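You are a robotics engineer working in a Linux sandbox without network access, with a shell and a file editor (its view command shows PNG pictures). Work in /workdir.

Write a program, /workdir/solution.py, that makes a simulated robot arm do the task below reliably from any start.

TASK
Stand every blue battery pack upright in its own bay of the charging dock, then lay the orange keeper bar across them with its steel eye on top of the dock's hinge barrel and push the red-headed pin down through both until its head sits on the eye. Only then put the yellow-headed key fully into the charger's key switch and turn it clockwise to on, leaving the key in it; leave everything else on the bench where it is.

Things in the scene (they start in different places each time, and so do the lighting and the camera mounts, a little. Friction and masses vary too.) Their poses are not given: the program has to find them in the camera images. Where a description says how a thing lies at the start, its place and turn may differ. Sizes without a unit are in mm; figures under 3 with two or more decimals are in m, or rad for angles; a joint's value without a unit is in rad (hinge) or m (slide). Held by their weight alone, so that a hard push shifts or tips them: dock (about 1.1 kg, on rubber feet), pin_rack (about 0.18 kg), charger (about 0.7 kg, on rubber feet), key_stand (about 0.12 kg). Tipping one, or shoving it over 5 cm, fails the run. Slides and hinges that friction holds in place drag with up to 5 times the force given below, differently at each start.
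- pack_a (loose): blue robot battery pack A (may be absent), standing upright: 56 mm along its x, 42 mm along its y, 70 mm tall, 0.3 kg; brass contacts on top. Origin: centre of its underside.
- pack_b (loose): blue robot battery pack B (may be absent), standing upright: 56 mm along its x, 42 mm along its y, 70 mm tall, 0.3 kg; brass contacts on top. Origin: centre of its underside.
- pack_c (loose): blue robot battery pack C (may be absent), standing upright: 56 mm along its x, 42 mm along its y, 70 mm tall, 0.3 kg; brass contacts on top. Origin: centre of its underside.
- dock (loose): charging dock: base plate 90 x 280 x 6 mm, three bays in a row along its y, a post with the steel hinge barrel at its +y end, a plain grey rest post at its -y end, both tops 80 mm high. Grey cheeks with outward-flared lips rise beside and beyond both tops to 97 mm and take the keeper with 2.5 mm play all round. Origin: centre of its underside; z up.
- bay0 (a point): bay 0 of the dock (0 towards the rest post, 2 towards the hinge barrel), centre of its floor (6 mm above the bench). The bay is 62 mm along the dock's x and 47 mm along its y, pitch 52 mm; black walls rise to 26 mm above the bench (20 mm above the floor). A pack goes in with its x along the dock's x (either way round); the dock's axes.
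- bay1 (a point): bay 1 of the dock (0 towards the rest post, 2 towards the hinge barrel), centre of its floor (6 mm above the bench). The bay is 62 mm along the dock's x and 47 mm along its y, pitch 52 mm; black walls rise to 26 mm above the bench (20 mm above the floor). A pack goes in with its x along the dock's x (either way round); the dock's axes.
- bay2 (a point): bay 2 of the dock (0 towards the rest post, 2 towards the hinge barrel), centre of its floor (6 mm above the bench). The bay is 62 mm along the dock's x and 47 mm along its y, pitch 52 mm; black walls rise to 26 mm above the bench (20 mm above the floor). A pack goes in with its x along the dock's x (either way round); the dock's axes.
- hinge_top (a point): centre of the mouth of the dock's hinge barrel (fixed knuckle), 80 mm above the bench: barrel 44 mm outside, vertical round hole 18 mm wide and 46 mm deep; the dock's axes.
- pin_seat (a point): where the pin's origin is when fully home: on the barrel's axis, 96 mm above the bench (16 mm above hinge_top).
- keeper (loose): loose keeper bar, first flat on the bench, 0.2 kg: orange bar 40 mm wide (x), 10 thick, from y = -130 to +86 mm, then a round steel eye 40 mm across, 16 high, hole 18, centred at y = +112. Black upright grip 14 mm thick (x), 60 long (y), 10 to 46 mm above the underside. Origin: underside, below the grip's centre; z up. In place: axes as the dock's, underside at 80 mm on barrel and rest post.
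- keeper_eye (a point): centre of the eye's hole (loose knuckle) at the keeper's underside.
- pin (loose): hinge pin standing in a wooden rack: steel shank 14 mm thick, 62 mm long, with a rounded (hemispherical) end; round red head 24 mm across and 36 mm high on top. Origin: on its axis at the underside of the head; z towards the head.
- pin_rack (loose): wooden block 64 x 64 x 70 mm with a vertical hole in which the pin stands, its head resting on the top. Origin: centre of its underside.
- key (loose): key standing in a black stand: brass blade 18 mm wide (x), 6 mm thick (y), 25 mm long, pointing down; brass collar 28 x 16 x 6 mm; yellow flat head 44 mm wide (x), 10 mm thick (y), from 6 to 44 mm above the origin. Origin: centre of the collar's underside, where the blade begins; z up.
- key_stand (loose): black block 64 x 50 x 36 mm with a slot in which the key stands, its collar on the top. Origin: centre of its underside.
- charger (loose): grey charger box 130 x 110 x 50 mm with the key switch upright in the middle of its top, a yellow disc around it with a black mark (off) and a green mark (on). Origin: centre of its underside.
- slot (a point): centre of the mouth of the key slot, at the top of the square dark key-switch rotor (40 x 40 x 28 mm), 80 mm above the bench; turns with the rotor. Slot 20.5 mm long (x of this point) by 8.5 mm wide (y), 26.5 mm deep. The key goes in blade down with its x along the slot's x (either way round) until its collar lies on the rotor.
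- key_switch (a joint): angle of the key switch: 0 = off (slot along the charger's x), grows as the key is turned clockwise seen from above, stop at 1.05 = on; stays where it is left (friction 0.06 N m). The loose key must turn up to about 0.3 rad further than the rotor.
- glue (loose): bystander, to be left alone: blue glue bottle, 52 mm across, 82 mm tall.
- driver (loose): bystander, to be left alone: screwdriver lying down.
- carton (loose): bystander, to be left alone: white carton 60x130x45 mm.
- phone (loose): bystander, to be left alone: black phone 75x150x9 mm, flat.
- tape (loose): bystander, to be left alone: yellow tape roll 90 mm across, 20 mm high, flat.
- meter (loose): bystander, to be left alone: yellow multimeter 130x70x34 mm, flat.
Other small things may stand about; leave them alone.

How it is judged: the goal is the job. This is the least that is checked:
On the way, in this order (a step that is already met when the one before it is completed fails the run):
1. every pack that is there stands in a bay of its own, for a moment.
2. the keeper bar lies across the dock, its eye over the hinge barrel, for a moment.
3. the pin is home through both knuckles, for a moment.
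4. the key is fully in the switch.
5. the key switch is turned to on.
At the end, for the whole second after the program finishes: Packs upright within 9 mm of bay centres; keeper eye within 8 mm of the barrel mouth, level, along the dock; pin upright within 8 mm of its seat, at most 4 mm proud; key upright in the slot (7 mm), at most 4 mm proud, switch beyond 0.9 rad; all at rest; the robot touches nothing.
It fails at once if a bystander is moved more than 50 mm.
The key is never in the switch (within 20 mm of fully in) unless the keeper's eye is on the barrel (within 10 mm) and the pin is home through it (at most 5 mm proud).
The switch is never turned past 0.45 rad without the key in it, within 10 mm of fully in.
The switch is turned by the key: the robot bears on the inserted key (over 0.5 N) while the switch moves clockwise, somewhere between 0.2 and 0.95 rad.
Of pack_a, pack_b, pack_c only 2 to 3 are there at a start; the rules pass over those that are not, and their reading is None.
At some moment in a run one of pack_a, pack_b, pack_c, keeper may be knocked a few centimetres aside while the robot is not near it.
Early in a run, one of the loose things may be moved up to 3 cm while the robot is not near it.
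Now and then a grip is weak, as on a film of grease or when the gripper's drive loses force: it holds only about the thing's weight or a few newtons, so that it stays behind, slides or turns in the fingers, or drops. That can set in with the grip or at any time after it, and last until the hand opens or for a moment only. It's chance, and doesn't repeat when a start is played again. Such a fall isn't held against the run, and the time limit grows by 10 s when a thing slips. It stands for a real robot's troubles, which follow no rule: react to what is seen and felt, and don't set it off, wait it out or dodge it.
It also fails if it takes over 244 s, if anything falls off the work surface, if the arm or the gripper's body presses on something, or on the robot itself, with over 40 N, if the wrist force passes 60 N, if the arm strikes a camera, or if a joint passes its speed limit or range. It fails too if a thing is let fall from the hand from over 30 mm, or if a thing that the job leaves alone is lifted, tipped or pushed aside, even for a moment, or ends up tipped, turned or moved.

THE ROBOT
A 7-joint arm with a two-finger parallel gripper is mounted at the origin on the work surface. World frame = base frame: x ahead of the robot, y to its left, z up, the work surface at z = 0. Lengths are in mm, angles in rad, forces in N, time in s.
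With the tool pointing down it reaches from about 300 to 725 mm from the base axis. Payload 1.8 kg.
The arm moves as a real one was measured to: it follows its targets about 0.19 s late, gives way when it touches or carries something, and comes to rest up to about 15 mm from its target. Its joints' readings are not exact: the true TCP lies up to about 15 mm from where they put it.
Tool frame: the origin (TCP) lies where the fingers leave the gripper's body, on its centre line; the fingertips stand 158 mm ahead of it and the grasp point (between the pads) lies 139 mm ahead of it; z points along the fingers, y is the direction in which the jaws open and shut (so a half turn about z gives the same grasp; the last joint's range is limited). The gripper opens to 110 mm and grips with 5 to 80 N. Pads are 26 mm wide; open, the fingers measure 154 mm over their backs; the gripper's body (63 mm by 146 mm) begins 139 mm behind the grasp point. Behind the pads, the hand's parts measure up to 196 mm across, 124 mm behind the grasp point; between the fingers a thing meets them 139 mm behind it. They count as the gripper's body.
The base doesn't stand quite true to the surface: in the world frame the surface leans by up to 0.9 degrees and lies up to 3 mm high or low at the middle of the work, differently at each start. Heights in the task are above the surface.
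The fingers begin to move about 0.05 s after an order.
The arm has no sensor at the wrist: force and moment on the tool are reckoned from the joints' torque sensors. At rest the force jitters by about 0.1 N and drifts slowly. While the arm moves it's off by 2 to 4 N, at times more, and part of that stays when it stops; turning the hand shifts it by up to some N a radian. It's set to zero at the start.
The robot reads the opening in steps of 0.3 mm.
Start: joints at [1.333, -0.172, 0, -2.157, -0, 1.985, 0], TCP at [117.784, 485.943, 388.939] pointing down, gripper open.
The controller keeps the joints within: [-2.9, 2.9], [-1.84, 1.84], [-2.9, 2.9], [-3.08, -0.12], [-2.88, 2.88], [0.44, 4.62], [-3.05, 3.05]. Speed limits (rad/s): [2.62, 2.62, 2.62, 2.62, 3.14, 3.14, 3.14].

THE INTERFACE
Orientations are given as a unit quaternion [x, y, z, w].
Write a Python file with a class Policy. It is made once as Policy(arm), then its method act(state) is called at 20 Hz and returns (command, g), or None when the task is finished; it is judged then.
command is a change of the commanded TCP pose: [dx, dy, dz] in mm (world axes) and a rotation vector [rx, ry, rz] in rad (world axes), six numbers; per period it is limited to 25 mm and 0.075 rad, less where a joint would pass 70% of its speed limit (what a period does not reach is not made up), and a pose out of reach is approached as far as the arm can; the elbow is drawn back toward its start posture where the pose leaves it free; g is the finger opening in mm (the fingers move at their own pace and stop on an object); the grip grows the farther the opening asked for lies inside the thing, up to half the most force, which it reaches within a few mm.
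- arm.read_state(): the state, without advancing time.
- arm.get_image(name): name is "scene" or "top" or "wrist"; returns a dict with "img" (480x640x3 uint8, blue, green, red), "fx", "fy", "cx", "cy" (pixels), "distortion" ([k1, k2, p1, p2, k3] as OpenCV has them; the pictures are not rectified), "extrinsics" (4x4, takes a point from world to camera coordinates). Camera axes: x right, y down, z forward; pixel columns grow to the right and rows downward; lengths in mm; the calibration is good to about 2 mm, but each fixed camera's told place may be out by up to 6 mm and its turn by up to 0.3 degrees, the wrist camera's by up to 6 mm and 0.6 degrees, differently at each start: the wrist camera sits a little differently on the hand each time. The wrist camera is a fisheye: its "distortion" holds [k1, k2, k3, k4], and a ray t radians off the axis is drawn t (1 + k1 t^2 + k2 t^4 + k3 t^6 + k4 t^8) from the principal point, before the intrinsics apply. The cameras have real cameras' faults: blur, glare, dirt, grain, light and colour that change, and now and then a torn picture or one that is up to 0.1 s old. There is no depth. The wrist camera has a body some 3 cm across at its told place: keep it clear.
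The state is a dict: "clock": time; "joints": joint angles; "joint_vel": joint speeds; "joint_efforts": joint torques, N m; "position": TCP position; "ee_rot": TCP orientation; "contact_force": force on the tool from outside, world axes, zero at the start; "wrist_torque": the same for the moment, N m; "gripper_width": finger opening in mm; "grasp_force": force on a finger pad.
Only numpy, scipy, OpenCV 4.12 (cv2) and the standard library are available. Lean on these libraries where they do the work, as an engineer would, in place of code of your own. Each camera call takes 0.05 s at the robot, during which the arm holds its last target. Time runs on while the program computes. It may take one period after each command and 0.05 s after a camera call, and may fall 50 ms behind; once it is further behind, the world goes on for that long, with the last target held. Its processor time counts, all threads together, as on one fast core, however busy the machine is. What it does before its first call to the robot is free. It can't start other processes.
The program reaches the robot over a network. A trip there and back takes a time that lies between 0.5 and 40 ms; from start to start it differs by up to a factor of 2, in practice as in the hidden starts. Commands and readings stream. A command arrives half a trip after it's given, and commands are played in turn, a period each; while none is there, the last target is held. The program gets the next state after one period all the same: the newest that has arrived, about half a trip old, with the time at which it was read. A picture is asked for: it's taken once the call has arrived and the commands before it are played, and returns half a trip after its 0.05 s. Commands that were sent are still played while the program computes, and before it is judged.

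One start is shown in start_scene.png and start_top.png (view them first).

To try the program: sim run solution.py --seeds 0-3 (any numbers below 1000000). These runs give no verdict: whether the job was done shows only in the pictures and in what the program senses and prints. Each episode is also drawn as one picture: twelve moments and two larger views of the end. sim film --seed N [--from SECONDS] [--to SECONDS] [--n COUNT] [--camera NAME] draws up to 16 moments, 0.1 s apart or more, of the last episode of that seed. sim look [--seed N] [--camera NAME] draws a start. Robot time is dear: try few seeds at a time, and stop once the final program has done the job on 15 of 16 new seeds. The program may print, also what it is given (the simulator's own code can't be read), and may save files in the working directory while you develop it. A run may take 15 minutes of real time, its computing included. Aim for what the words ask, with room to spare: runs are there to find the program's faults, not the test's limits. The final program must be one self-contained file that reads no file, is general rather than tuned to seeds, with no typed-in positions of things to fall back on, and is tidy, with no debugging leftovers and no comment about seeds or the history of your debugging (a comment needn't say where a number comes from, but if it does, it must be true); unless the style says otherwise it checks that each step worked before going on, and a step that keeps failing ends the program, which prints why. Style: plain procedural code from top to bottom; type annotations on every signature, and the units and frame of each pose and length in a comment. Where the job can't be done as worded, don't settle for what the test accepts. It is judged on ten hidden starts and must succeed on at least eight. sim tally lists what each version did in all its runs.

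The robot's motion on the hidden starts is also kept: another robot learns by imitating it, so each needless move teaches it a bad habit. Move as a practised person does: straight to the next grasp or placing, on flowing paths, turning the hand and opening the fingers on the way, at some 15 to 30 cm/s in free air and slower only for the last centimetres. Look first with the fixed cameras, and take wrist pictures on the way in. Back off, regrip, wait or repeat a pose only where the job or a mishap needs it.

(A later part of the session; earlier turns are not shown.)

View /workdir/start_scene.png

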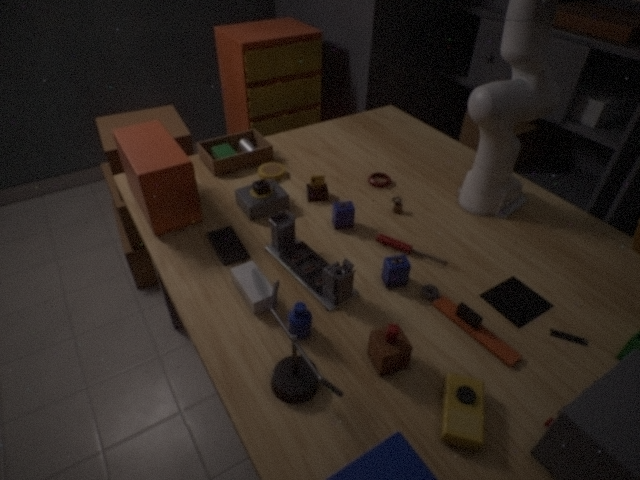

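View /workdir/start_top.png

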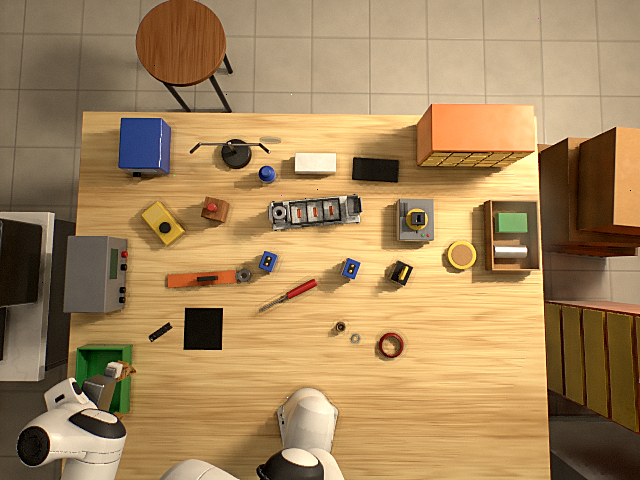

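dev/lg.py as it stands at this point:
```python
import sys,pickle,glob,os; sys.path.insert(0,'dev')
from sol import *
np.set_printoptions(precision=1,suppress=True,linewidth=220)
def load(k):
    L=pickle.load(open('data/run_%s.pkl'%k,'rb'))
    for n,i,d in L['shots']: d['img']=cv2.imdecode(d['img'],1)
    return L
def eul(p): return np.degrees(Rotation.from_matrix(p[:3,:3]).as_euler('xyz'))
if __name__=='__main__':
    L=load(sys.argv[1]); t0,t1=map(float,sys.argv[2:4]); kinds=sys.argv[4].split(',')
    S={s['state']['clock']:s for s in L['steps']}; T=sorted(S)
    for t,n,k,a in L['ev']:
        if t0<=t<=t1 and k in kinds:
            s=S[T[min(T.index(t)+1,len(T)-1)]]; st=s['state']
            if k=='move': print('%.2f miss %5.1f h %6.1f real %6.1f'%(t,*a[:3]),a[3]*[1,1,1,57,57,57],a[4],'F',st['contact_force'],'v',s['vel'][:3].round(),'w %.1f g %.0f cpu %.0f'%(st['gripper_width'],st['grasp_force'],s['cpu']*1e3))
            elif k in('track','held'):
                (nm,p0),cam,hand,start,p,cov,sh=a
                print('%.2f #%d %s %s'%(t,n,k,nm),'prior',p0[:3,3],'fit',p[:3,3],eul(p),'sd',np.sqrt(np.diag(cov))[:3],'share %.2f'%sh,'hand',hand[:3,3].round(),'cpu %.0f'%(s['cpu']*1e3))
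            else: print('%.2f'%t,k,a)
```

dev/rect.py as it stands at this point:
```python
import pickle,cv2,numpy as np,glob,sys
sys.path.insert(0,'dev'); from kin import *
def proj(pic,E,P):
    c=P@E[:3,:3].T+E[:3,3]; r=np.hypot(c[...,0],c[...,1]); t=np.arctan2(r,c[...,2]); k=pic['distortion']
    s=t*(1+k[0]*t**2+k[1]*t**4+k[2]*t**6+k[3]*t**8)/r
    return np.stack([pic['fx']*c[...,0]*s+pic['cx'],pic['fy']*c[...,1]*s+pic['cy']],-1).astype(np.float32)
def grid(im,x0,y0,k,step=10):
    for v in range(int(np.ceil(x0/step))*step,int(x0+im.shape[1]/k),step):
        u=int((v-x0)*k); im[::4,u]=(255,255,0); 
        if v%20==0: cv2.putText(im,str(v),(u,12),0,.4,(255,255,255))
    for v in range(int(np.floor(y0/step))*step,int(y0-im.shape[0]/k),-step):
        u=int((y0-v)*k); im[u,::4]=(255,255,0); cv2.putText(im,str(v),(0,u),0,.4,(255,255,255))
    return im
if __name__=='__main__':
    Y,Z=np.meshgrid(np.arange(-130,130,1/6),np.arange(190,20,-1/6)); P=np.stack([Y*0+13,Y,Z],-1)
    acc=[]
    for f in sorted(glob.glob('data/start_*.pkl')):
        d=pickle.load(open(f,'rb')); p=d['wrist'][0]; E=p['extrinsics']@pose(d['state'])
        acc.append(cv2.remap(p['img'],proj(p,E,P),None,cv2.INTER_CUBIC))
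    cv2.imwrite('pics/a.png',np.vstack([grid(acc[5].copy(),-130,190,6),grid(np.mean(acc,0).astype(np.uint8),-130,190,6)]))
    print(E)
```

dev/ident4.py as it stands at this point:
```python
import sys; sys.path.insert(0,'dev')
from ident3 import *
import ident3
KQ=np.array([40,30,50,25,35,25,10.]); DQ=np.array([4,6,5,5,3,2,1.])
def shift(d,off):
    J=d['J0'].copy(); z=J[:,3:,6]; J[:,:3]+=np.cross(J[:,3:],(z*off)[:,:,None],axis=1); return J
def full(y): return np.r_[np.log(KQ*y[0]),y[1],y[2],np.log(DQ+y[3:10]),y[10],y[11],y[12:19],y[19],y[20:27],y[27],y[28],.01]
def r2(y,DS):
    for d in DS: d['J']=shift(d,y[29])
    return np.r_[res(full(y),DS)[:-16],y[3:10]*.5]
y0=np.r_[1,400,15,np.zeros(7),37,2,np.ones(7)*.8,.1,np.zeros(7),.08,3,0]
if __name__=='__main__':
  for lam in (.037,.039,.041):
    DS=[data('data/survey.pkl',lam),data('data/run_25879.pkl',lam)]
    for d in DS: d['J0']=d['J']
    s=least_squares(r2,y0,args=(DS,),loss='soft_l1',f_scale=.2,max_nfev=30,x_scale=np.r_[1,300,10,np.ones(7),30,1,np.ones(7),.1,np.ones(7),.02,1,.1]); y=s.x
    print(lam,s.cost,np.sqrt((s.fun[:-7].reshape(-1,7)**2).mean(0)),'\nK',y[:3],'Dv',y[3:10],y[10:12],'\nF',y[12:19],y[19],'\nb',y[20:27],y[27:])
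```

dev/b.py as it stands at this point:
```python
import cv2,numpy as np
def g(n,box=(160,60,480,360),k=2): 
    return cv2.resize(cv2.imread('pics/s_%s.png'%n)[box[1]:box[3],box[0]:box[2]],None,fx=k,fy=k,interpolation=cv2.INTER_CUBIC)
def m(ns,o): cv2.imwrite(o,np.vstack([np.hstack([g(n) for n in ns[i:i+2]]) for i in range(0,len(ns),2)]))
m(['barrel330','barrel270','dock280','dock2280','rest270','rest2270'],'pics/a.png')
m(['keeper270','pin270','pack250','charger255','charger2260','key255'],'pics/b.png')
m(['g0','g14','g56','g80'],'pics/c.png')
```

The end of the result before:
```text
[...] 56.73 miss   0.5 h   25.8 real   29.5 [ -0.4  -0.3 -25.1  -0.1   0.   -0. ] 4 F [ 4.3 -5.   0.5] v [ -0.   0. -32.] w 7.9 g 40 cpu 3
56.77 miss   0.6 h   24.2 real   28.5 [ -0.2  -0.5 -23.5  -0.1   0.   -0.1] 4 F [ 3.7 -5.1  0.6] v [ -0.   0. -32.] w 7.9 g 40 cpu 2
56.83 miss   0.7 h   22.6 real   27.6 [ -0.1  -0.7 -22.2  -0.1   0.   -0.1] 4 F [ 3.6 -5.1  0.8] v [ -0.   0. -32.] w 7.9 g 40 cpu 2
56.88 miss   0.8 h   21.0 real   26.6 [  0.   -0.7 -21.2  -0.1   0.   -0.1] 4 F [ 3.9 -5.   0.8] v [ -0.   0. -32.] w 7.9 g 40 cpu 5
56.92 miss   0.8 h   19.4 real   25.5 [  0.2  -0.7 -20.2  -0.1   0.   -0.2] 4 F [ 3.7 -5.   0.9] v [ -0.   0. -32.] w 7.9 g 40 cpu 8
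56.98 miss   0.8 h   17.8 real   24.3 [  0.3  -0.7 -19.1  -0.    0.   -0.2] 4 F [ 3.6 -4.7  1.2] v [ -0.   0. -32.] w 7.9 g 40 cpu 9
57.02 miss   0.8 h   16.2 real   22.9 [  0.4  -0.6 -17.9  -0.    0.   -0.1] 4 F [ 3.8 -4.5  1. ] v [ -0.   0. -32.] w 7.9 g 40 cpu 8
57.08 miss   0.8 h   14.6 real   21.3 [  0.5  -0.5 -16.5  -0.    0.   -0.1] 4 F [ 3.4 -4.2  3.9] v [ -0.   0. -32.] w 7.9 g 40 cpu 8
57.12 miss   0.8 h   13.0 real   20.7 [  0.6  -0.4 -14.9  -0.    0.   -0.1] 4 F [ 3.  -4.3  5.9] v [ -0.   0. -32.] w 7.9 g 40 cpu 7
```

```bash
cd /workdir; export OMP_NUM_THREADS=1 OPENBLAS_NUM_THREADS=1; cat >> dev/lg.py <<'E'
def wpic(L,n):
    nm,k,sh=L['shots'][n]; hand=np.linalg.inv(L['told']@sh['extrinsics']); pic=picture_of(sh,hand@L['mount'])
    hide_hand(pic,hand,L['steps'][min(k,len(L['steps'])-1)]['state']['gripper_width']); return pic,hand
def draw(pic,shape,pose,others=(),k=5,half=(80,70),at=None,alpha=None):
    c=project(pic,pose[:3,3] if at is None else at).astype(int); x0=int(np.clip(c[0]-half[0],0,640-2*half[0])); y0=int(np.clip(c[1]-half[1],0,480-2*half[1]))
    im=pic.lens['img'][y0:y0+2*half[1],x0:x0+2*half[0]]; im=cv2.convertScaleAbs(cv2.resize(im,None,fx=k,fy=k,interpolation=cv2.INTER_CUBIC),alpha=alpha or 220/np.percentile(im,98))
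    e=edges_in_view(pic,shape,pose,list(others))
    for p in project(pic,e.points): cv2.circle(im,tuple(int(v) for v in (p-(x0,y0)+.5)*k),1,(0,255,0),-1)
    return im
def tile(ims,n,f):
    ims=ims+[ims[0]*0]*(-len(ims)%n); cv2.imwrite(f,np.vstack([np.hstack(ims[i:i+n]) for i in range(0,len(ims),n)]))
E
cat > dev/t7.py <<'E'
from lg import *
from rect import grid
SP=np.array([6,6,8,.012,.012,.04])
ims=[]
for key in ('86527','25879'):
    L=load(key); last={}; 
    for t,n,k,a in L['ev']:
        if k=='track' and a[-1]>.35: last.setdefault(a[0][0],[]).append((t,a[4]))
    dock=last['dock'][2][1]
    for t,n,k,a in L['ev']:
        if k=='track' and a[0][0]=='pack':
            pic,hand=wpic(L,n); d,cov,sh=fit(pic,DOCK,dock,[],SP,10); d,cov,sh=fit(pic,DOCK,d,[],SP*.5,4)
            p,_,s2=fit(pic,PACK,a[4],[],SP); rel=np.linalg.inv(d)@p
            print(key,n,'dock',d[:3,3],eul(d),'%.2f'%sh,'pack in dock',rel[:3,3],'%.2f'%s2)
            if sh>.35 and n in (4,16,24,5,15,23,14):
                eye=pic.camera[:3,3]; top=apply(p,(0,0,70)); h=apply(np.linalg.inv(d),[eye,top])[:,2]; top=eye+(top-eye)*(h[0]-70)/(h[0]-h[1])
                q=p.copy(); q[:3,3]=top; X,Y=np.meshgrid(np.arange(-35,35,1/8),np.arange(35,-35,-1/8))
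                im=cv2.remap(pic.lens['img'],project(pic,apply(q,np.stack([X,Y,0*X],-1))).astype(np.float32),None,2)
                ims.append(grid(cv2.convertScaleAbs(im,alpha=230/np.percentile(im,99)),-35,35,8))
tile(ims[:6],3,'pics/a.png')
L=load('86527'); ims=[]
for t,n,k,a in L['ev']:
    if (k=='track' and n in(4,34,39,47,51,28,44,36)):
        sh=dict(pack=PACK,keeper=KEEPER,pin=RACK,key=STAND,charger=CHARGER,dock=DOCK)[a[0][0]]
        pic,hand=wpic(L,n); ims.append(draw(pic,sh,a[4],k=4,half=(70,70),at=apply(a[4],(0,80 if sh is DOCK else 0,40*(sh is not CHARGER)))))
tile(ims,3,'pics/b.png')
E
python3 dev/t7.py
```

View /workdir/pics/a.png

View /workdir/pics/b.png

```text
86527 2 dock [710.7 -86.3   7. ] [-0.4 -1.2 -7.1] 0.00 pack in dock [-205.9  224.    -3.8] 0.69
86527 3 dock [710.7 -86.3   7. ] [-0.4 -1.2 -7.1] 0.00 pack in dock [-206.8  224.6   -1.6] 0.77
86527 4 dock [710.7 -86.3   7. ] [-0.4 -1.2 -7.1] 0.00 pack in dock [-207.5  224.7   -0.3] 0.77
86527 13 dock [710.6 -87.    7.1] [-0.6 -0.4 -5.5] 0.27 pack in dock [-140.4  -78.4  -10. ] 0.61
86527 14 dock [710.6 -86.9   7.4] [-0.5 -1.  -6.3] 0.36 pack in dock [-138.1  -80.6  -10.8] 0.78
86527 15 dock [711.5 -86.    6.2] [-0.3 -1.7 -6.8] 0.36 pack in dock [-138.3  -81.8   -6.7] 0.80
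86527 16 dock [711.3 -85.2   7.4] [-0.2 -2.  -6.8] 0.39 pack in dock [-138.2  -82.    -6.3] 0.82
86527 21 dock [711.5 -85.5  11. ] [-0.6 -1.7 -7.1] 0.24 pack in dock [-265.3   51.6   -8.5] 0.75
86527 22 dock [712.1 -84.7  13.4] [-0.7 -2.  -6.7] 0.34 pack in dock [-261.4   53.5   -8. ] 0.76
86527 23 dock [711.7 -81.5  14.9] [-0.2 -1.8 -6.6] 0.32 pack in dock [-257.5   52.    -8.3] 0.77
86527 24 dock [712.  -81.2  13.5] [-0.2 -1.6 -6.7] 0.33 pack in dock [-258.1   51.2   -7.3] 0.80
25879 2 dock [654.4  29.2   5.4] [-0.8  0.   6.9] 0.31 pack in dock [-128.3   45.9  -12.9] 0.61
25879 3 dock [652.6  27.9   6.8] [-0.9  0.4  6.3] 0.46 pack in dock [-127.7   46.7  -12.5] 0.69
25879 4 dock [651.9  28.2   7.1] [-0.8 -0.5  6. ] 0.45 pack in dock [-128.3   46.4   -8.7] 0.71
25879 12 dock [651.5  24.5   3.3] [-1.1 -0.2  6.3] 0.35 pack in dock [-164.3  -39.4   -9.5] 0.68
25879 13 dock [652.2  25.    3.8] [-1.1  0.4  6.9] 0.28 pack in dock [-163.4  -38.7  -12.5] 0.62
25879 14 dock [651.6  26.8   5.6] [-0.9 -0.8  6.1] 0.34 pack in dock [-159.6  -41.2   -7.3] 0.69
25879 15 dock [651.4  27.1   5.6] [-1.1 -0.9  5.7] 0.38 pack in dock [-159.2  -42.7   -6.4] 0.74
25879 20 dock [649.5  22.5   1. ] [-2.   0.4  6.3] 0.21 pack in dock [-163.  -173.7  -14.4] 0.65
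25879 21 dock [649.8  22.9   1.6] [-1.6  0.2  5.7] 0.25 pack in dock [-161.3 -175.7  -12.1] 0.79
25879 22 dock [649.5  23.6   2.1] [-1.3  0.1  5.6] 0.25 pack in dock [-160.8 -175.6   -9.5] 0.74
25879 23 dock [649.1  24.9   2.7] [-0.7  0.2  5.7] 0.25 pack in dock [-161.5 -176.7  -10.8] 0.71
```

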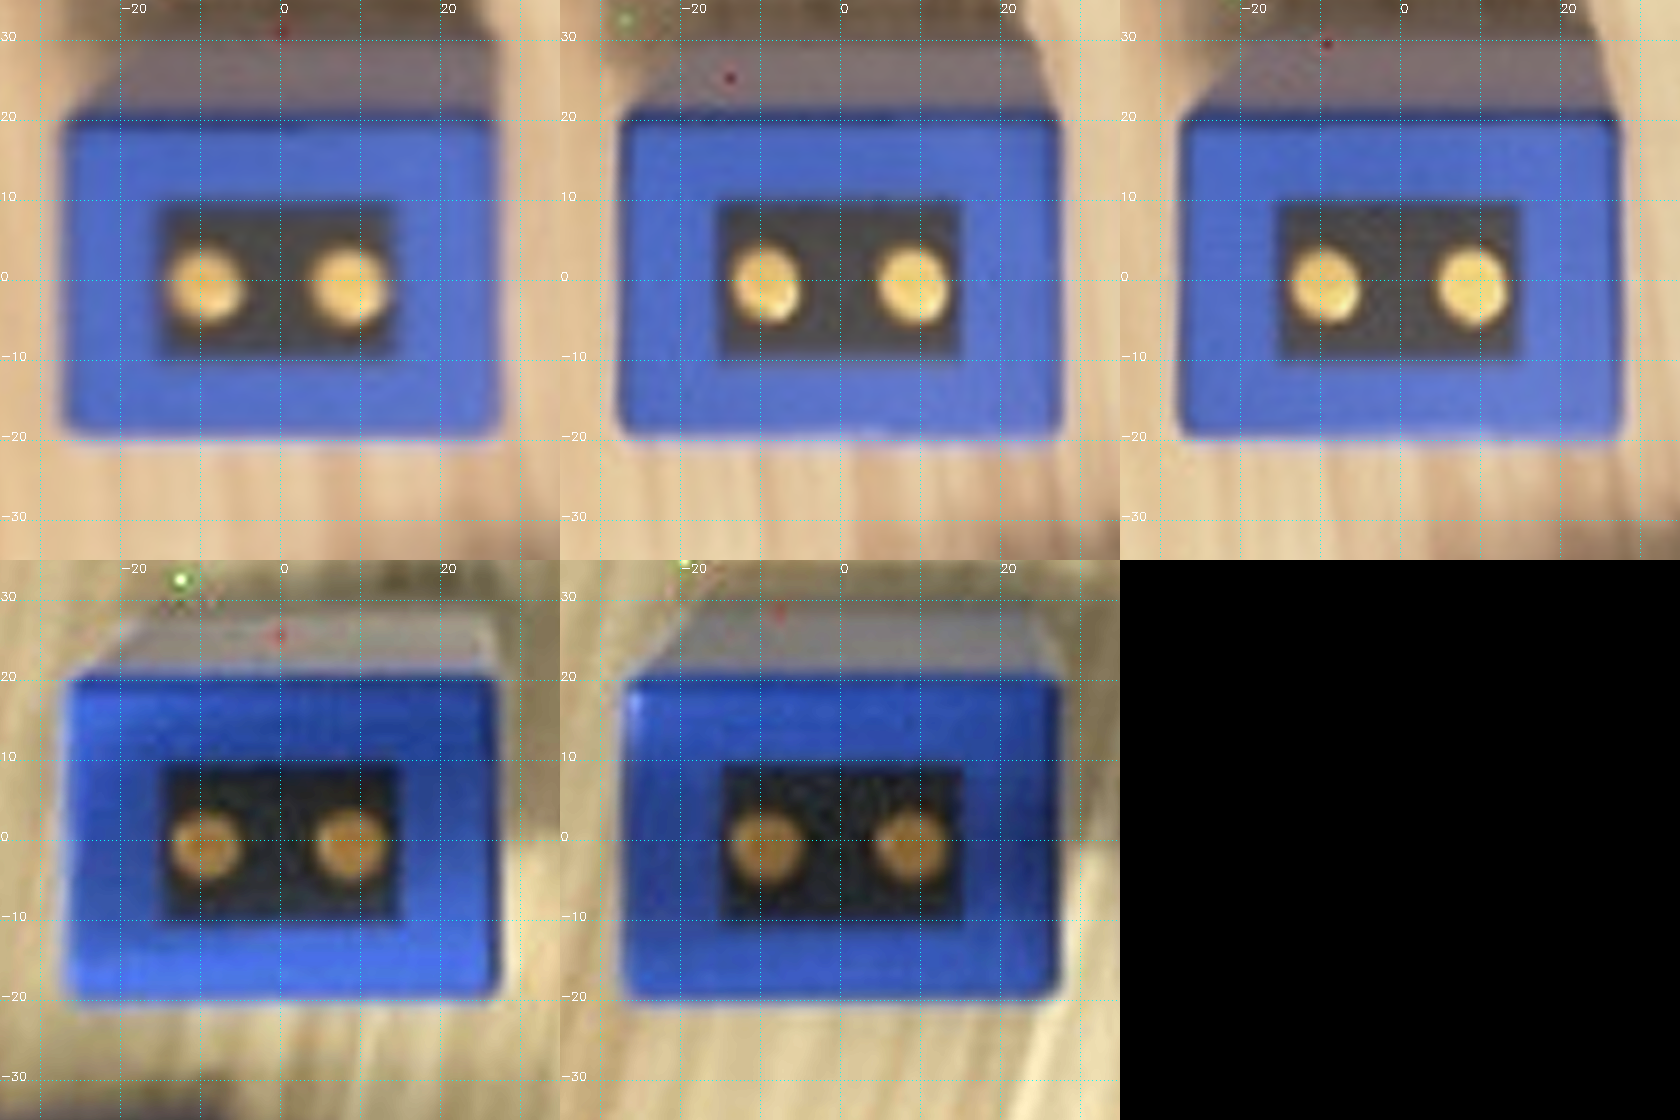

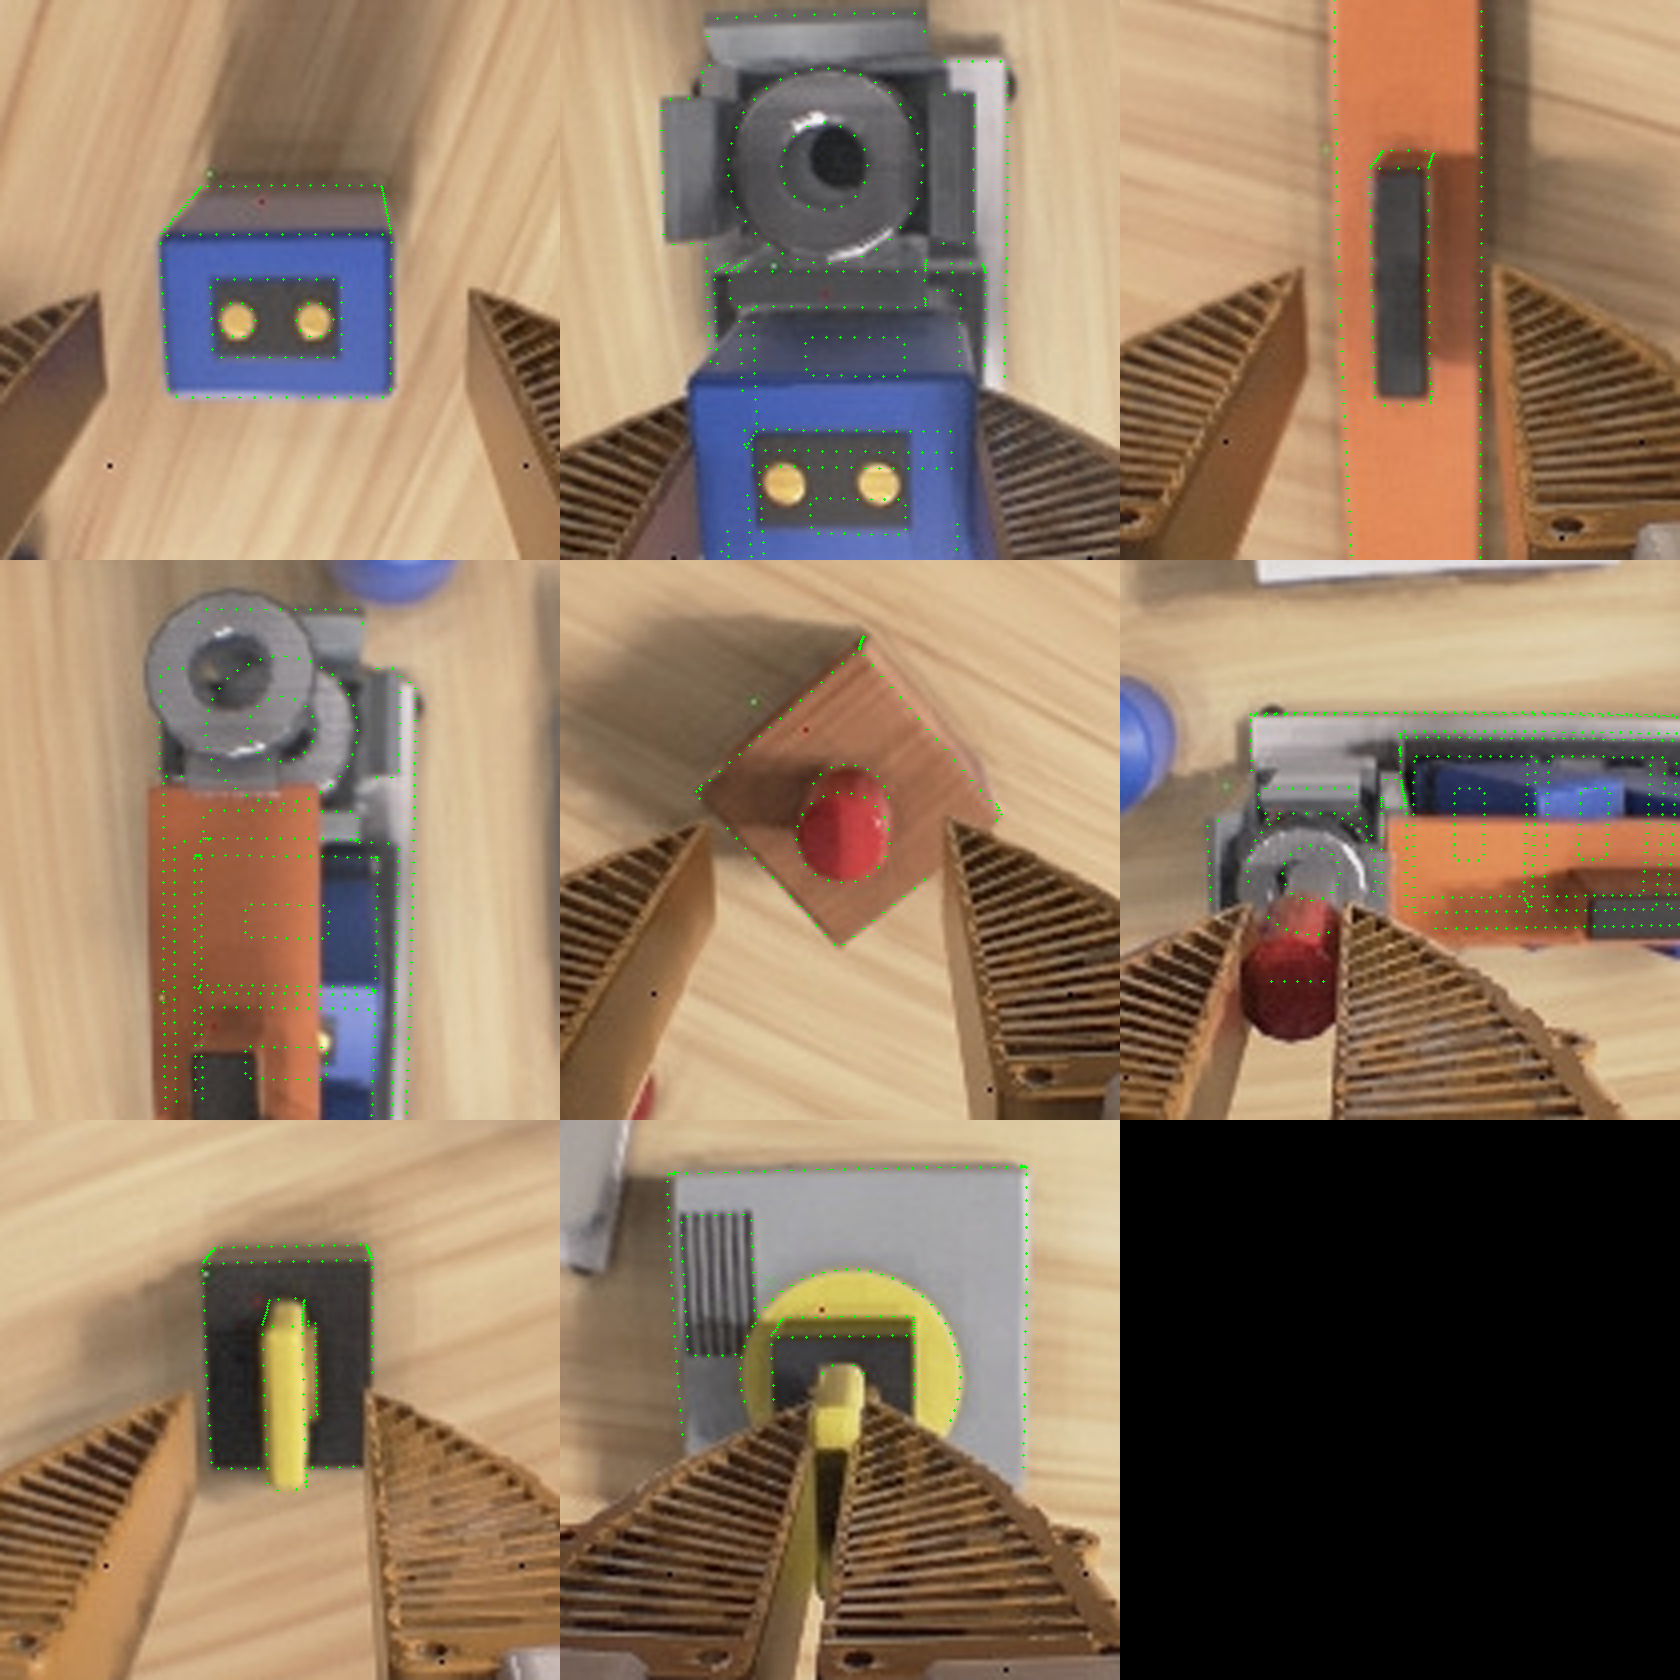

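```bash
cd /workdir; export OMP_NUM_THREADS=1 OPENBLAS_NUM_THREADS=1; cat > dev/st.py <<'E'
from lg import *
L=pickle.load(open('data/run_%s.pkl'%sys.argv[1],'rb')); t0,t1=map(float,sys.argv[2:4]); k=int(sys.argv[4]) if len(sys.argv)>4 else 1
for s in L['steps'][::k]:
    st=s['state']
    if t0<=st['clock']<=t1:
        h=tcp_pose(st); print('%.2f'%st['clock'],(h@TIP)[:3,3],'path',((s['path']-h)@TIP)[:3,3],'cmd',((s['commanded']-h)@TIP)[:3,3],'yaw %.3f %.3f'%(yaw_of(h),yaw_of(s['path'])),'F',st['contact_force'],'T %.2f %.2f %.2f'%tuple(st['wrist_torque']),'w %.1f g %.0f'%(st['gripper_width'],st['grasp_force']))
E
python3 dev/st.py 25879 57.2 61.3; python3 dev/st.py 86527 57 60 2
cat > dev/ident5.py <<'E'
from ident4 import *
def r3(z,DS):
    y=np.r_[.8,380,13.4,.5,0,-.5,-.4,-.5,0,0,36,1.75,z[:7],.025,z[7:14],z[14],z[15],-.0835]; return r2(y,DS)
for f in sys.argv[1:]:
    DS=[data('data/run_%s.pkl'%f,.038,27)]
    for d in DS: d['J0']=d['J']
    s=least_squares(r3,np.r_[np.ones(7)*.7,np.zeros(7),.08,3],args=(DS,),loss='soft_l1',f_scale=.2,x_scale=np.r_[np.ones(14),.02,1]); print(f,s.cost,s.x[:7],s.x[7:14],s.x[14:])
E
python3 dev/ident5.py 25879 86527
```

```text
57.22 [ 514.7 -352.2   83.9] path [ 0.3  0.1 -6. ] cmd [ 4.5  0.3 -7. ] yaw -0.051 -0.051 F [-5.1  2.4  0.3] T 0.01 0.04 0.04 w 7.9 g 40
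57.27 [ 514.7 -352.2   82.5] path [ 0.2  0.1 -5.7] cmd [ 4.4  0.3 -6.7] yaw -0.051 -0.051 F [-5.   2.3  0. ] T 0.02 0.07 0.04 w 7.9 g 40
57.32 [ 515.  -352.4   82.2] path [-0.1  0.3 -6.2] cmd [ 3.9  0.5 -7.7] yaw -0.051 -0.051 F [-5.3  2.7  3.6] T 0.15 0.27 0.06 w 7.9 g 40
57.37 [ 515.5 -352.8   82.2] path [-0.6  0.6 -6.9] cmd [ 3.1  0.9 -9.1] yaw -0.051 -0.051 F [-5.3  3.1  3.8] T 0.20 0.29 0.08 w 7.9 g 40
57.42 [ 515.7 -352.8   82.2] path [-0.7  0.6 -7.3] cmd [  2.8   0.8 -10.4] yaw -0.051 -0.051 F [-5.6  3.1  4.3] T 0.21 0.38 0.08 w 7.9 g 40
57.47 [ 515.7 -352.8   82.2] path [-0.8  0.6 -7.6] cmd [  2.6   0.8 -11.6] yaw -0.051 -0.051 F [-5.9  3.2  5.1] T 0.27 0.43 0.06 w 7.9 g 40
57.52 [ 515.8 -352.8   82.1] path [-0.8  0.6 -7.8] cmd [  2.3   0.8 -12.6] yaw -0.051 -0.051 F [-6.2  3.6  5.9] T 0.32 0.48 0.08 w 7.9 g 40
57.57 [ 515.8 -352.8   82.1] path [ 0. -0. -1.] cmd [ 2.7  0.4 -2.9] yaw -0.051 -0.061 F [-6.3  3.6  6.7] T 0.37 0.53 0.09 w 7.9 g 40
57.62 [ 515.8 -352.8   82. ] path [-0.  0. -2.] cmd [ 3.7  0.4 -5. ] yaw -0.051 -0.081 F [-6.5  3.7  7.7] T 0.40 0.57 0.09 w 7.9 g 40
57.67 [ 515.9 -352.8   82. ] path [-0.1  0.  -2.9] cmd [ 4.3  1.4 -5.9] yaw -0.051 -0.111 F [-6.5  4.   8.1] T 0.44 0.62 0.09 w 7.9 g 40
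57.72 [ 516.  -352.8   82.1] path [-0.1  0.  -4. ] cmd [ 4.6  1.8 -7. ] yaw -0.053 -0.146 F [-5.8  3.7  5.5] T 0.37 0.41 0.10 w 7.9 g 40
57.77 [ 516.1 -352.8   82.2] path [-0.3  0.  -5.1] cmd [ 4.4  1.8 -8.1] yaw -0.060 -0.181 F [-5.5  3.9  5.2] T 0.41 0.34 0.11 w 7.9 g 40
57.82 [ 516.3 -352.7   82.2] path [-0.5 -0.1 -6.1] cmd [ 4.3  1.7 -9.1] yaw -0.074 -0.216 F [-5.5  3.9  5.3] T 0.40 0.40 0.13 w 7.9 g 40
57.87 [ 516.3 -352.6   82.2] path [-0.5 -0.2 -6.1] cmd [ 4.2  1.6 -9. ] yaw -0.094 -0.251 F [-6.2  4.6  5.7] T 0.62 0.55 0.13 w 7.9 g 40
57.92 [ 516.3 -352.5   82.1] path [-0.5 -0.3 -6. ] cmd [ 4.1  1.5 -8.9] yaw -0.119 -0.286 F [-7.4  5.8  7. ] T 0.86 0.75 0.13 w 7.9 g 40
57.97 [ 516.4 -352.3   82.1] path [-0.6 -0.5 -6. ] cmd [ 4.   1.3 -8.9] yaw -0.148 -0.321 F [-8.4  5.6  9.2] T 1.02 0.96 0.07 w 7.9 g 40
58.02 [ 516.5 -352.    82. ] path [-0.7 -0.8 -6. ] cmd [ 3.9  1.1 -8.8] yaw -0.178 -0.356 F [-9.7  5.9  9.8] T 1.21 1.31 0.05 w 7.9 g 40
58.07 [ 516.6 -351.8   82. ] path [-0.8 -1.  -5.9] cmd [ 3.8  0.8 -8.7] yaw -0.210 -0.391 F [-10.8   5.8  10.7] T 1.15 1.58 0.03 w 7.9 g 40
58.12 [ 516.6 -351.7   82. ] path [-0.8 -1.1 -5.9] cmd [ 3.8  0.8 -8.7] yaw -0.243 -0.426 F [-10.4   5.   10.6] T 1.00 1.49 -0.01 w 7.9 g 40
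58.17 [ 516.6 -351.7   82. ] path [-0.8 -1.1 -5.9] cmd [ 3.7  0.8 -8.6] yaw -0.276 -0.461 F [-9.7  5.1 10.4] T 1.06 1.46 -0.01 w 8.2 g 40
58.22 [ 516.6 -351.7   82. ] path [-0.8 -1.1 -6. ] cmd [ 3.7  0.8 -8.5] yaw -0.310 -0.496 F [-10.6   5.4  10.2] T 1.09 1.51 -0.03 w 8.2 g 40
58.27 [ 516.6 -351.6   82. ] path [-0.8 -1.1 -6. ] cmd [ 3.7  0.7 -8.5] yaw -0.344 -0.531 F [-10.1   6.3   9.8] T 1.11 1.51 0.03 w 8.2 g 40
58.32 [ 516.6 -351.6   82. ] path [-0.8 -1.2 -6. ] cmd [ 3.6  0.7 -8.4] yaw -0.378 -0.566 F [-10.1   6.4   9.4] T 1.12 1.52 0.02 w 8.2 g 40
58.37 [ 516.6 -351.6   82. ] path [-0.8 -1.2 -6. ] cmd [ 3.6  0.7 -8.4] yaw -0.413 -0.601 F [-10.4   6.4   9.6] T 1.12 1.55 -0.03 w 8.2 g 40
58.42 [ 516.6 -351.6   82. ] path [-0.8 -1.2 -6. ] cmd [ 3.6  0.7 -8.4] yaw -0.448 -0.636 F [-10.2   6.1   9.1] T 1.11 1.53 -0.06 w 8.2 g 40
58.47 [ 516.6 -351.5   82.1] path [-0.8 -1.2 -6. ] cmd [ 3.6  0.7 -8.3] yaw -0.483 -0.671 F [-10.9   5.7   9.2] T 1.10 1.55 -0.13 w 8.2 g 40
58.52 [ 516.7 -351.5   82.1] path [-0.9 -1.3 -6. ] cmd [ 3.5  0.6 -8.3] yaw -0.518 -0.706 F [-10.5   6.4   8.9] T 1.13 1.55 -0.09 w 8.2 g 40
58.57 [ 516.7 -351.5   82.1] path [-0.9 -1.3 -6. ] cmd [ 3.5  0.6 -8.3] yaw -0.552 -0.741 F [-10.6   5.9   9.2] T 1.09 1.52 -0.15 w 8.2 g 40
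58.62 [ 516.7 -351.4   82.1] path [-0.9 -1.3 -6. ] cmd [ 3.5  0.6 -8.3] yaw -0.587 -0.776 F [-10.1   6.    8.8] T 1.12 1.51 -0.14 w 8.2 g 40
58.67 [ 516.7 -351.4   82.1] path [-0.9 -1.3 -6. ] cmd [ 3.5  0.5 -8.3] yaw -0.622 -0.811 F [-9.9  5.5  9.2] T 1.05 1.45 -0.16 w 8.2 g 40
58.72 [ 516.7 -351.4   82.1] path [-0.9 -1.4 -6. ] cmd [ 3.5  0.5 -8.3] yaw -0.657 -0.846 F [-9.3  5.4  8.8] T 1.07 1.45 -0.15 w 8.2 g 40
58.77 [ 516.7 -351.4   82.1] path [-0.9 -1.4 -6. ] cmd [ 3.5  0.5 -8.3] yaw -0.692 -0.881 F [-9.2  5.7  8.4] T 1.07 1.43 -0.17 w 8.2 g 40
58.82 [ 516.7 -351.3   82.1] path [-0.9 -1.4 -6. ] cmd [ 3.5  0.4 -8.3] yaw -0.727 -0.916 F [-9.   5.9  7.8] T 1.09 1.41 -0.15 w 8.2 g 40
58.87 [ 516.7 -351.3   82.1] path [-0.9 -1.5 -6.1] cmd [ 3.5  0.4 -8.4] yaw -0.762 -0.951 F [-9.1  5.9  8. ] T 1.06 1.37 -0.17 w 8.2 g 40
58.92 [ 516.7 -351.3   82.1] path [-0.9 -1.5 -6.1] cmd [ 3.5  0.3 -8.4] yaw -0.797 -0.986 F [-9.3  5.8  7.5] T 1.04 1.35 -0.22 w 8.2 g 40
58.97 [ 516.7 -351.3   82.1] path [-0.9 -1.5 -6.1] cmd [ 3.5  0.3 -8.4] yaw -0.832 -1.021 F [-9.6  6.5  7.2] T 1.07 1.33 -0.25 w 8.2 g 40
59.02 [ 516.7 -351.2   82.2] path [-0.9 -1.5 -6.1] cmd [ 3.4  0.3 -8.4] yaw -0.867 -1.056 F [-9.5  6.6  7.3] T 1.03 1.28 -0.25 w 8.2 g 40
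59.07 [ 516.7 -351.2   82.2] path [-0.9 -1.6 -6.1] cmd [ 3.4  0.2 -8.5] yaw -0.902 -1.091 F [-10.    5.9   7.1] T 0.99 1.26 -0.34 w 8.2 g 40
59.12 [ 516.7 -351.2   82.2] path [-0.9 -1.6 -6.1] cmd [ 3.4  0.2 -8.5] yaw -0.937 -1.126 F [-9.4  5.9  6.9] T 0.96 1.19 -0.31 w 8.2 g 40
59.17 [ 516.7 -351.1   82.2] path [-0.9 -1.6 -6.1] cmd [ 3.4  0.1 -8.5] yaw -0.972 -1.161 F [-9.4  6.2  7.1] T 0.91 1.14 -0.35 w 8.2 g 40
59.22 [ 516.8 -351.1   82.2] path [-1.  -1.7 -6.1] cmd [ 3.4  0.1 -8.6] yaw -1.007 -1.196 F [-9.9  6.   6.7] T 0.91 1.11 -0.40 w 8.2 g 40
59.27 [ 516.8 -351.1   82.2] path [-1.  -1.7 -6.1] cmd [ 3.4  0.1 -8.6] yaw -1.042 -1.231 F [-9.5  6.3  6.8] T 0.85 1.04 -0.38 w 8.2 g 40
59.32 [ 516.8 -351.    82.2] path [-1.  -1.7 -6.2] cmd [ 3.3  0.1 -8.5] yaw -1.077 -1.266 F [-8.6  6.1  6.6] T 0.82 0.97 -0.35 w 8.2 g 40
59.37 [ 516.8 -351.    82.2] path [-1.  -1.8 -6.2] cmd [ 3.3  0.  -8.5] yaw -1.112 -1.301 F [-8.7  6.4  7. ] T 0.74 0.91 -0.37 w 8.2 g 40
59.42 [ 516.8 -351.    82.2] path [-1.  -1.8 -6.2] cmd [ 3.3  0.  -8.5] yaw -1.147 -1.336 F [-7.6  6.6  6.3] T 0.73 0.83 -0.31 w 8.2 g 40
59.47 [ 516.8 -350.9   82.3] path [-1.  -1.8 -6.2] cmd [ 3.2  0.  -8.5] yaw -1.182 -1.371 F [-7.2  6.6  5.8] T 0.72 0.76 -0.32 w 8.2 g 40
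59.52 [ 516.8 -350.9   82.3] path [-1.  -1.9 -6.2] cmd [ 3.2 -0.  -8.5] yaw -1.217 -1.396 F [-6.9  6.   5.8] T 0.65 0.69 -0.33 w 8.2 g 40
59.57 [ 516.8 -350.9   82.3] path [-1.  -1.9 -6.2] cmd [ 3.1 -0.1 -8.5] yaw -1.252 -1.411 F [-6.6  6.5  5.3] T 0.65 0.61 -0.34 w 8.2 g 40
59.62 [ 516.8 -350.8   82.3] path [-1.  -1.9 -6.2] cmd [ 2.8 -0.4 -8.4] yaw -1.287 -1.416 F [-6.3  7.1  4.6] T 0.66 0.44 -0.30 w 8.2 g 40
59.67 [ 516.9 -350.8   82.3] path [-1.1 -2.  -6.2] cmd [ 2.4 -1.  -8.4] yaw -1.318 -1.416 F [-6.2  7.1  4.6] T 0.60 0.49 -0.16 w 8.2 g 40
59.72 [ 516.9 -350.7   82.3] path [-1.1 -2.1 -6.2] cmd [ 2.1 -1.5 -8.3] yaw -1.343 -1.416 F [-6.6  6.4  4.3] T 0.44 0.53 -0.08 w 8.4 g 40
59.77 [ 516.9 -350.6   82.3] path [-1.1 -2.1 -6.2] cmd [ 1.6 -2.1 -8.3] yaw -1.361 -1.416 F [-7.2  6.5  4.3] T 0.47 0.56 -0.04 w 8.4 g 40
59.82 [ 516.9 -350.7   82.3] path [0. 0. 0.] cmd [ 1.9 -0.5 -2.9] yaw -1.372 -1.372 F [-5.8  6.1  3.3] T 0.28 0.15 -0.08 w 8.4 g 40
59.93 [ 517.  -350.8   82.3] path [-0.   0.1 -0. ] cmd [ 1.3 -1.1 -2.8] yaw -1.387 -1.372 F [-5.5  6.1  3.3] T 0.30 0.15 -0.06 w 8.4 g 40
59.98 [ 517.  -350.8   82.3] path [-0.   0.1 -0. ] cmd [ 0.8 -1.7 -2.7] yaw -1.389 -1.372 F [-5.7  6.1  3.3] T 0.30 0.16 -0.07 w 8.4 g 40
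60.03 [ 517.  -350.8   82.3] path [-0.   0.1 -0. ] cmd [ 0.3 -2.4 -2.7] yaw -1.389 -1.372 F [-5.8  5.9  3.3] T 0.29 0.21 -0.08 w 8.4 g 40
60.08 [ 517.  -350.8   82.3] path [-0.1  0.1 -0. ] cmd [ 0.1 -2.5 -2.6] yaw -1.388 -1.372 F [-5.6  5.5 -0.3] T 0.12 0.04 -0.53 w 13.3 g 0
60.13 [ 516.7 -350.6   81.9] path [ 0.2 -0.1  2.7] cmd [-1.1 -1.5  3.1] yaw -1.388 -1.372 F [-5.8  5.5 -0.5] T 0.17 0.09 -0.51 w 23.9 g 0
60.18 [ 516.4 -350.4   81.4] path [ 0.5 -0.2  7.7] cmd [-2.1 -0.6 11.3] yaw -1.388 -1.372 F [-5.4  5.5 -0.3] T 0.16 0.05 -0.51 w 28.3 g 0
60.23 [ 516.1 -350.2   80.9] path [ 0.8 -0.4 14.1] cmd [-2.2 -0.3 19.9] yaw -1.388 -1.372 F [-5.7  5.3 -0.6] T 0.15 0.09 -0.51 w 29.6 g 0
60.28 [ 516.1 -350.2   80.8] path [ 0.8 -0.5 20.2] cmd [-2.1 -0.4 26.6] yaw -1.388 -1.372 F [-5.7  5.4 -0.5] T 0.16 0.07 -0.51 w 30.2 g 0
60.33 [ 516.3 -350.3   81.2] path [ 0.6 -0.4 25.9] cmd [-2.3 -0.3 33.2] yaw -1.388 -1.372 F [-5.6  5.3 -1.1] T 0.15 0.07 -0.50 w 30.5 g 0
60.38 [ 516.5 -350.3   82.3] path [ 0.4 -0.4 30.7] cmd [-2.5 -0.3 39.4] yaw -1.387 -1.372 F [-5.9  5.3 -2.1] T 0.19 0.08 -0.53 w 30.5 g 0
60.43 [ 516.7 -350.1   84.9] path [ 0.3 -0.5 34.2] cmd [-2.7 -0.6 44.4] yaw -1.387 -1.372 F [-6.1  5.5 -2.8] T 0.25 0.08 -0.54 w 30.5 g 0
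60.48 [ 517.  -350.1   89. ] path [-0.1 -0.6 36. ] cmd [-3.2 -0.7 47.7] yaw -1.386 -1.372 F [-6.6  5.1 -2.9] T 0.26 0.09 -0.59 w 30.5 g 0
60.53 [ 517.6 -350.1   94.7] path [-0.6 -0.6 36.3] cmd [-4.  -0.8 49.2] yaw -1.385 -1.372 F [-6.9  5.5 -3.5] T 0.33 0.07 -0.60 w 30.5 g 0
60.58 [ 518.2 -350.1  101.6] path [-1.2 -0.5 35.4] cmd [-5.  -0.7 49. ] yaw -1.384 -1.372 F [-6.2  5.5 -3.4] T 0.35 0.05 -0.56 w 30.5 g 0
60.63 [ 518.7 -350.2  109.5] path [-1.8 -0.4 33.6] cmd [-5.9 -0.7 47.5] yaw -1.383 -1.372 F [-5.4  5.9 -2.1] T 0.27 0.04 -0.49 w 30.5 g 0
60.68 [ 519.2 -350.3  117.8] path [-2.2 -0.4 29. ] cmd [-6.8 -0.7 42.9] yaw -1.381 -1.372 F [-5.   5.6 -1.9] T 0.27 0.02 -0.47 w 30.5 g 0
60.73 [ 519.4 -350.3  126.4] path [-2.5 -0.4 21.9] cmd [-7.4 -0.7 35.7] yaw -1.380 -1.372 F [-5.2  5.  -1.1] T 0.21 0.04 -0.48 w 30.5 g 0
60.78 [ 519.4 -350.3  134.7] path [-2.4 -0.4 13.6] cmd [-7.6 -0.9 26.3] yaw -1.379 -1.372 F [-6.4  5.7 -2.1] T 0.35 0.07 -0.58 w 30.5 g 0
60.83 [ 519.1 -350.2  142.5] path [-2.2 -0.4  5.8] cmd [-6.6 -1.8 16.4] yaw -1.379 -1.372 F [-5.9  6.5 -1.4] T 0.36 0.07 -0.54 w 30.5 g 0
60.88 [ 518.8 -350.3  149.2] path [-1.9 -0.4 -0.9] cmd [-6.2 -1.8  9.8] yaw -1.378 -1.372 F [-5.9  6.4 -0.6] T 0.31 0.08 -0.53 w 30.5 g 0
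57.02 [ 626.7 -315.3  106.4] path [ 0.4 -0.6 -8. ] cmd [ 1.7 -4.3 -8.5] yaw 0.109 0.106 F [ 3.6 -4.7  1.2] T -0.76 -0.65 -0.22 w 7.9 g 40
57.12 [ 626.5 -315.5  103.5] path [ 0.6 -0.4 -8.2] cmd [ 2.  -4.2 -9.2] yaw 0.108 0.106 F [ 3.4 -4.2  3.9] T -0.58 -0.58 -0.22 w 7.9 g 40
57.23 [ 627.  -315.5  102.9] path [-0.  0. -1.] cmd [ 0.8 -3.2 -1.1] yaw 0.108 0.098 F [ 2.9 -4.2  6.4] T -0.49 -0.22 -0.22 w 7.9 g 40
57.33 [ 627.1 -315.6  102.7] path [-0.1  0.  -2.8] cmd [ 2.3 -1.5 -3.5] yaw 0.107 0.048 F [ 2.3 -4.   7.1] T -0.44 -0.08 -0.21 w 7.9 g 40
57.42 [ 627.2 -315.7  102.9] path [-0.2  0.1 -5. ] cmd [ 3.6  1.2 -5.7] yaw 0.099 -0.022 F [ 2.8 -4.3  5.7] T -0.54 -0.27 -0.22 w 7.9 g 40
57.52 [ 627.4 -315.9  102.9] path [-0.4  0.4 -6. ] cmd [ 3.4  1.4 -6.7] yaw 0.065 -0.092 F [ 3.4 -5.   4.7] T -0.81 -0.35 -0.24 w 7.9 g 40
57.62 [ 627.8 -315.9  102.1] path [-0.8  0.3 -5.2] cmd [ 3.   1.4 -5.9] yaw 0.011 -0.162 F [ 3.7 -5.5  0.9] T -0.78 -0.71 -0.24 w 7.9 g 40
57.73 [ 627.8 -315.3   99.1] path [-0.7 -0.3 -2.2] cmd [ 3.   0.8 -2.9] yaw -0.052 -0.232 F [ 4.4 -5.5  0.8] T -0.77 -0.93 -0.28 w 7.9 g 40
57.83 [ 627.9 -315.2   97.4] path [-0.9 -0.3 -0.5] cmd [ 2.9  0.7 -1.1] yaw -0.117 -0.302 F [ 4.3 -5.5  2.6] T -0.77 -0.77 -0.16 w 8.2 g 40
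57.92 [ 628.  -315.1   97.4] path [-1.  -0.4 -0.5] cmd [ 2.8  0.6 -1.1] yaw -0.181 -0.372 F [ 4.4 -6.2  1.2] T -0.99 -0.81 -0.06 w 8.2 g 40
58.02 [ 628.  -315.1   97.4] path [-1.  -0.4 -0.5] cmd [ 2.8  0.6 -1.2] yaw -0.246 -0.442 F [ 4.1 -5.7  1.2] T -0.87 -0.76 -0.04 w 8.2 g 40
58.12 [ 628.  -315.1   97.4] path [-1.  -0.4 -0.5] cmd [ 2.8  0.6 -1.2] yaw -0.314 -0.512 F [ 3.9 -6.2  1.5] T -0.95 -0.72 -0.06 w 8.2 g 40
58.23 [ 628.  -315.1   97.4] path [-0.9 -0.5 -0.5] cmd [ 2.7  0.6 -1.1] yaw -0.383 -0.582 F [ 3.4 -7.5  1.5] T -1.20 -0.69 -0.07 w 8.2 g 40
58.33 [ 627.9 -315.    97.4] path [-0.9 -0.5 -0.6] cmd [ 2.6  0.6 -1.1] yaw -0.452 -0.652 F [ 3.1 -7.4  1.1] T -1.21 -0.67 -0.07 w 8.2 g 40
58.42 [ 627.9 -315.    97.5] path [-0.9 -0.5 -0.6] cmd [ 2.5  0.7 -1. ] yaw -0.522 -0.722 F [ 3.9 -7.9  0.9] T -1.29 -0.82 -0.13 w 8.2 g 40
58.52 [ 627.9 -315.    97.5] path [-0.9 -0.6 -0.6] cmd [ 2.4  0.7 -0.9] yaw -0.592 -0.792 F [ 3.9 -7.6  1.5] T -1.19 -0.81 -0.13 w 8.2 g 40
58.62 [ 627.9 -315.    97.5] path [-0.9 -0.6 -0.6] cmd [ 2.3  0.8 -0.8] yaw -0.662 -0.862 F [ 3.1 -8.   0.7] T -1.28 -0.63 -0.14 w 8.2 g 40
58.73 [ 628.  -315.    97.5] path [-0.9 -0.6 -0.6] cmd [ 2.1  0.8 -0.6] yaw -0.732 -0.932 F [ 2.8 -8.2  0.9] T -1.28 -0.53 -0.15 w 8.2 g 40
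58.83 [ 628.  -315.    97.5] path [-1.  -0.6 -0.6] cmd [ 2.   0.9 -0.5] yaw -0.802 -1.002 F [ 2.4 -7.4  0.4] T -1.16 -0.40 -0.12 w 8.2 g 40
58.92 [ 628.  -315.    97.5] path [-1.  -0.6 -0.6] cmd [ 1.9  1.  -0.3] yaw -0.872 -1.072 F [ 1.1 -7.5  0.2] T -1.15 -0.11 -0.11 w 8.2 g 40
59.02 [ 628.  -315.    97.5] path [-1.  -0.6 -0.6] cmd [ 1.7  1.  -0.2] yaw -0.942 -1.142 F [ 1.  -8.8  1. ] T -1.33 -0.10 -0.19 w 8.2 g 40
59.12 [ 628.1 -315.    97.5] path [-1.  -0.5 -0.6] cmd [1.6 1.1 0. ] yaw -1.012 -1.212 F [ 0.8 -9.4  0.6] T -1.45 -0.04 -0.20 w 8.2 g 40
59.23 [ 628.1 -315.    97.5] path [-1.1 -0.5 -0.6] cmd [1.4 1.  0.1] yaw -1.082 -1.252 F [ 0.3 -9.7  0.7] T -1.46 0.08 -0.23 w 8.2 g 40
59.33 [ 628.1 -315.    97.5] path [-1.  -0.6 -0.6] cmd [ 0.5 -0.6  0.3] yaw -1.150 -1.257 F [ 0.5 -9.5  0.1] T -1.44 0.05 -0.22 w 8.2 g 40
59.42 [ 628.1 -314.9   97.5] path [-1.1 -0.6 -0.6] cmd [-1.1 -3.2  0.5] yaw -1.199 -1.257 F [  0.4 -10.1   0.2] T -1.61 0.06 -0.24 w 8.2 g 40
59.59 [ 628.1 -314.9   97.5] path [-0. -0. -0.] cmd [-0.6 -2.6  0.5] yaw -1.230 -1.214 F [ 0.3 -9.8  0.7] T -1.50 0.04 -0.23 w 8.2 g 40
59.69 [ 628.1 -314.9   97.5] path [-0. -0. -0.] cmd [-0.7 -2.5  0.7] yaw -1.233 -1.214 F [ 0.5 -9.6  0.6] T -1.49 0.02 -0.22 w 8.2 g 40
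59.79 [ 628.1 -314.9   97.5] path [-0.  -0.   2.2] cmd [-2.4 -1.5  5.8] yaw -1.232 -1.214 F [  1.  -10.7  -0.3] T -1.85 -0.23 -0.51 w 23.9 g 0
59.89 [ 628.1 -314.9   97.5] path [-0.  -0.  12.7] cmd [-3.9 -0.4 19.1] yaw -1.232 -1.214 F [  1.2 -10.9  -0.4] T -1.84 -0.27 -0.51 w 29.4 g 0
59.99 [ 628.  -315.    97.8] path [ 0.   0.1 24.5] cmd [-3.8 -0.2 32.1] yaw -1.229 -1.214 F [  1.3 -10.9  -1.1] T -1.88 -0.31 -0.52 w 30.2 g 0
25879 18.978804586251897 [0.575 0.978 0.357 0.754 0.702 0.493 0.333] [ 0.287 -0.892  0.107  0.343 -0.003  0.114 -0.044] [0.086 3.592]
86527 38.973046401518545 [0.479 1.023 0.307 0.751 0.723 0.494 0.336] [ 0.306 -0.94  -0.111  0.369  0.028  0.11  -0.052] [0.085 2.666]
```

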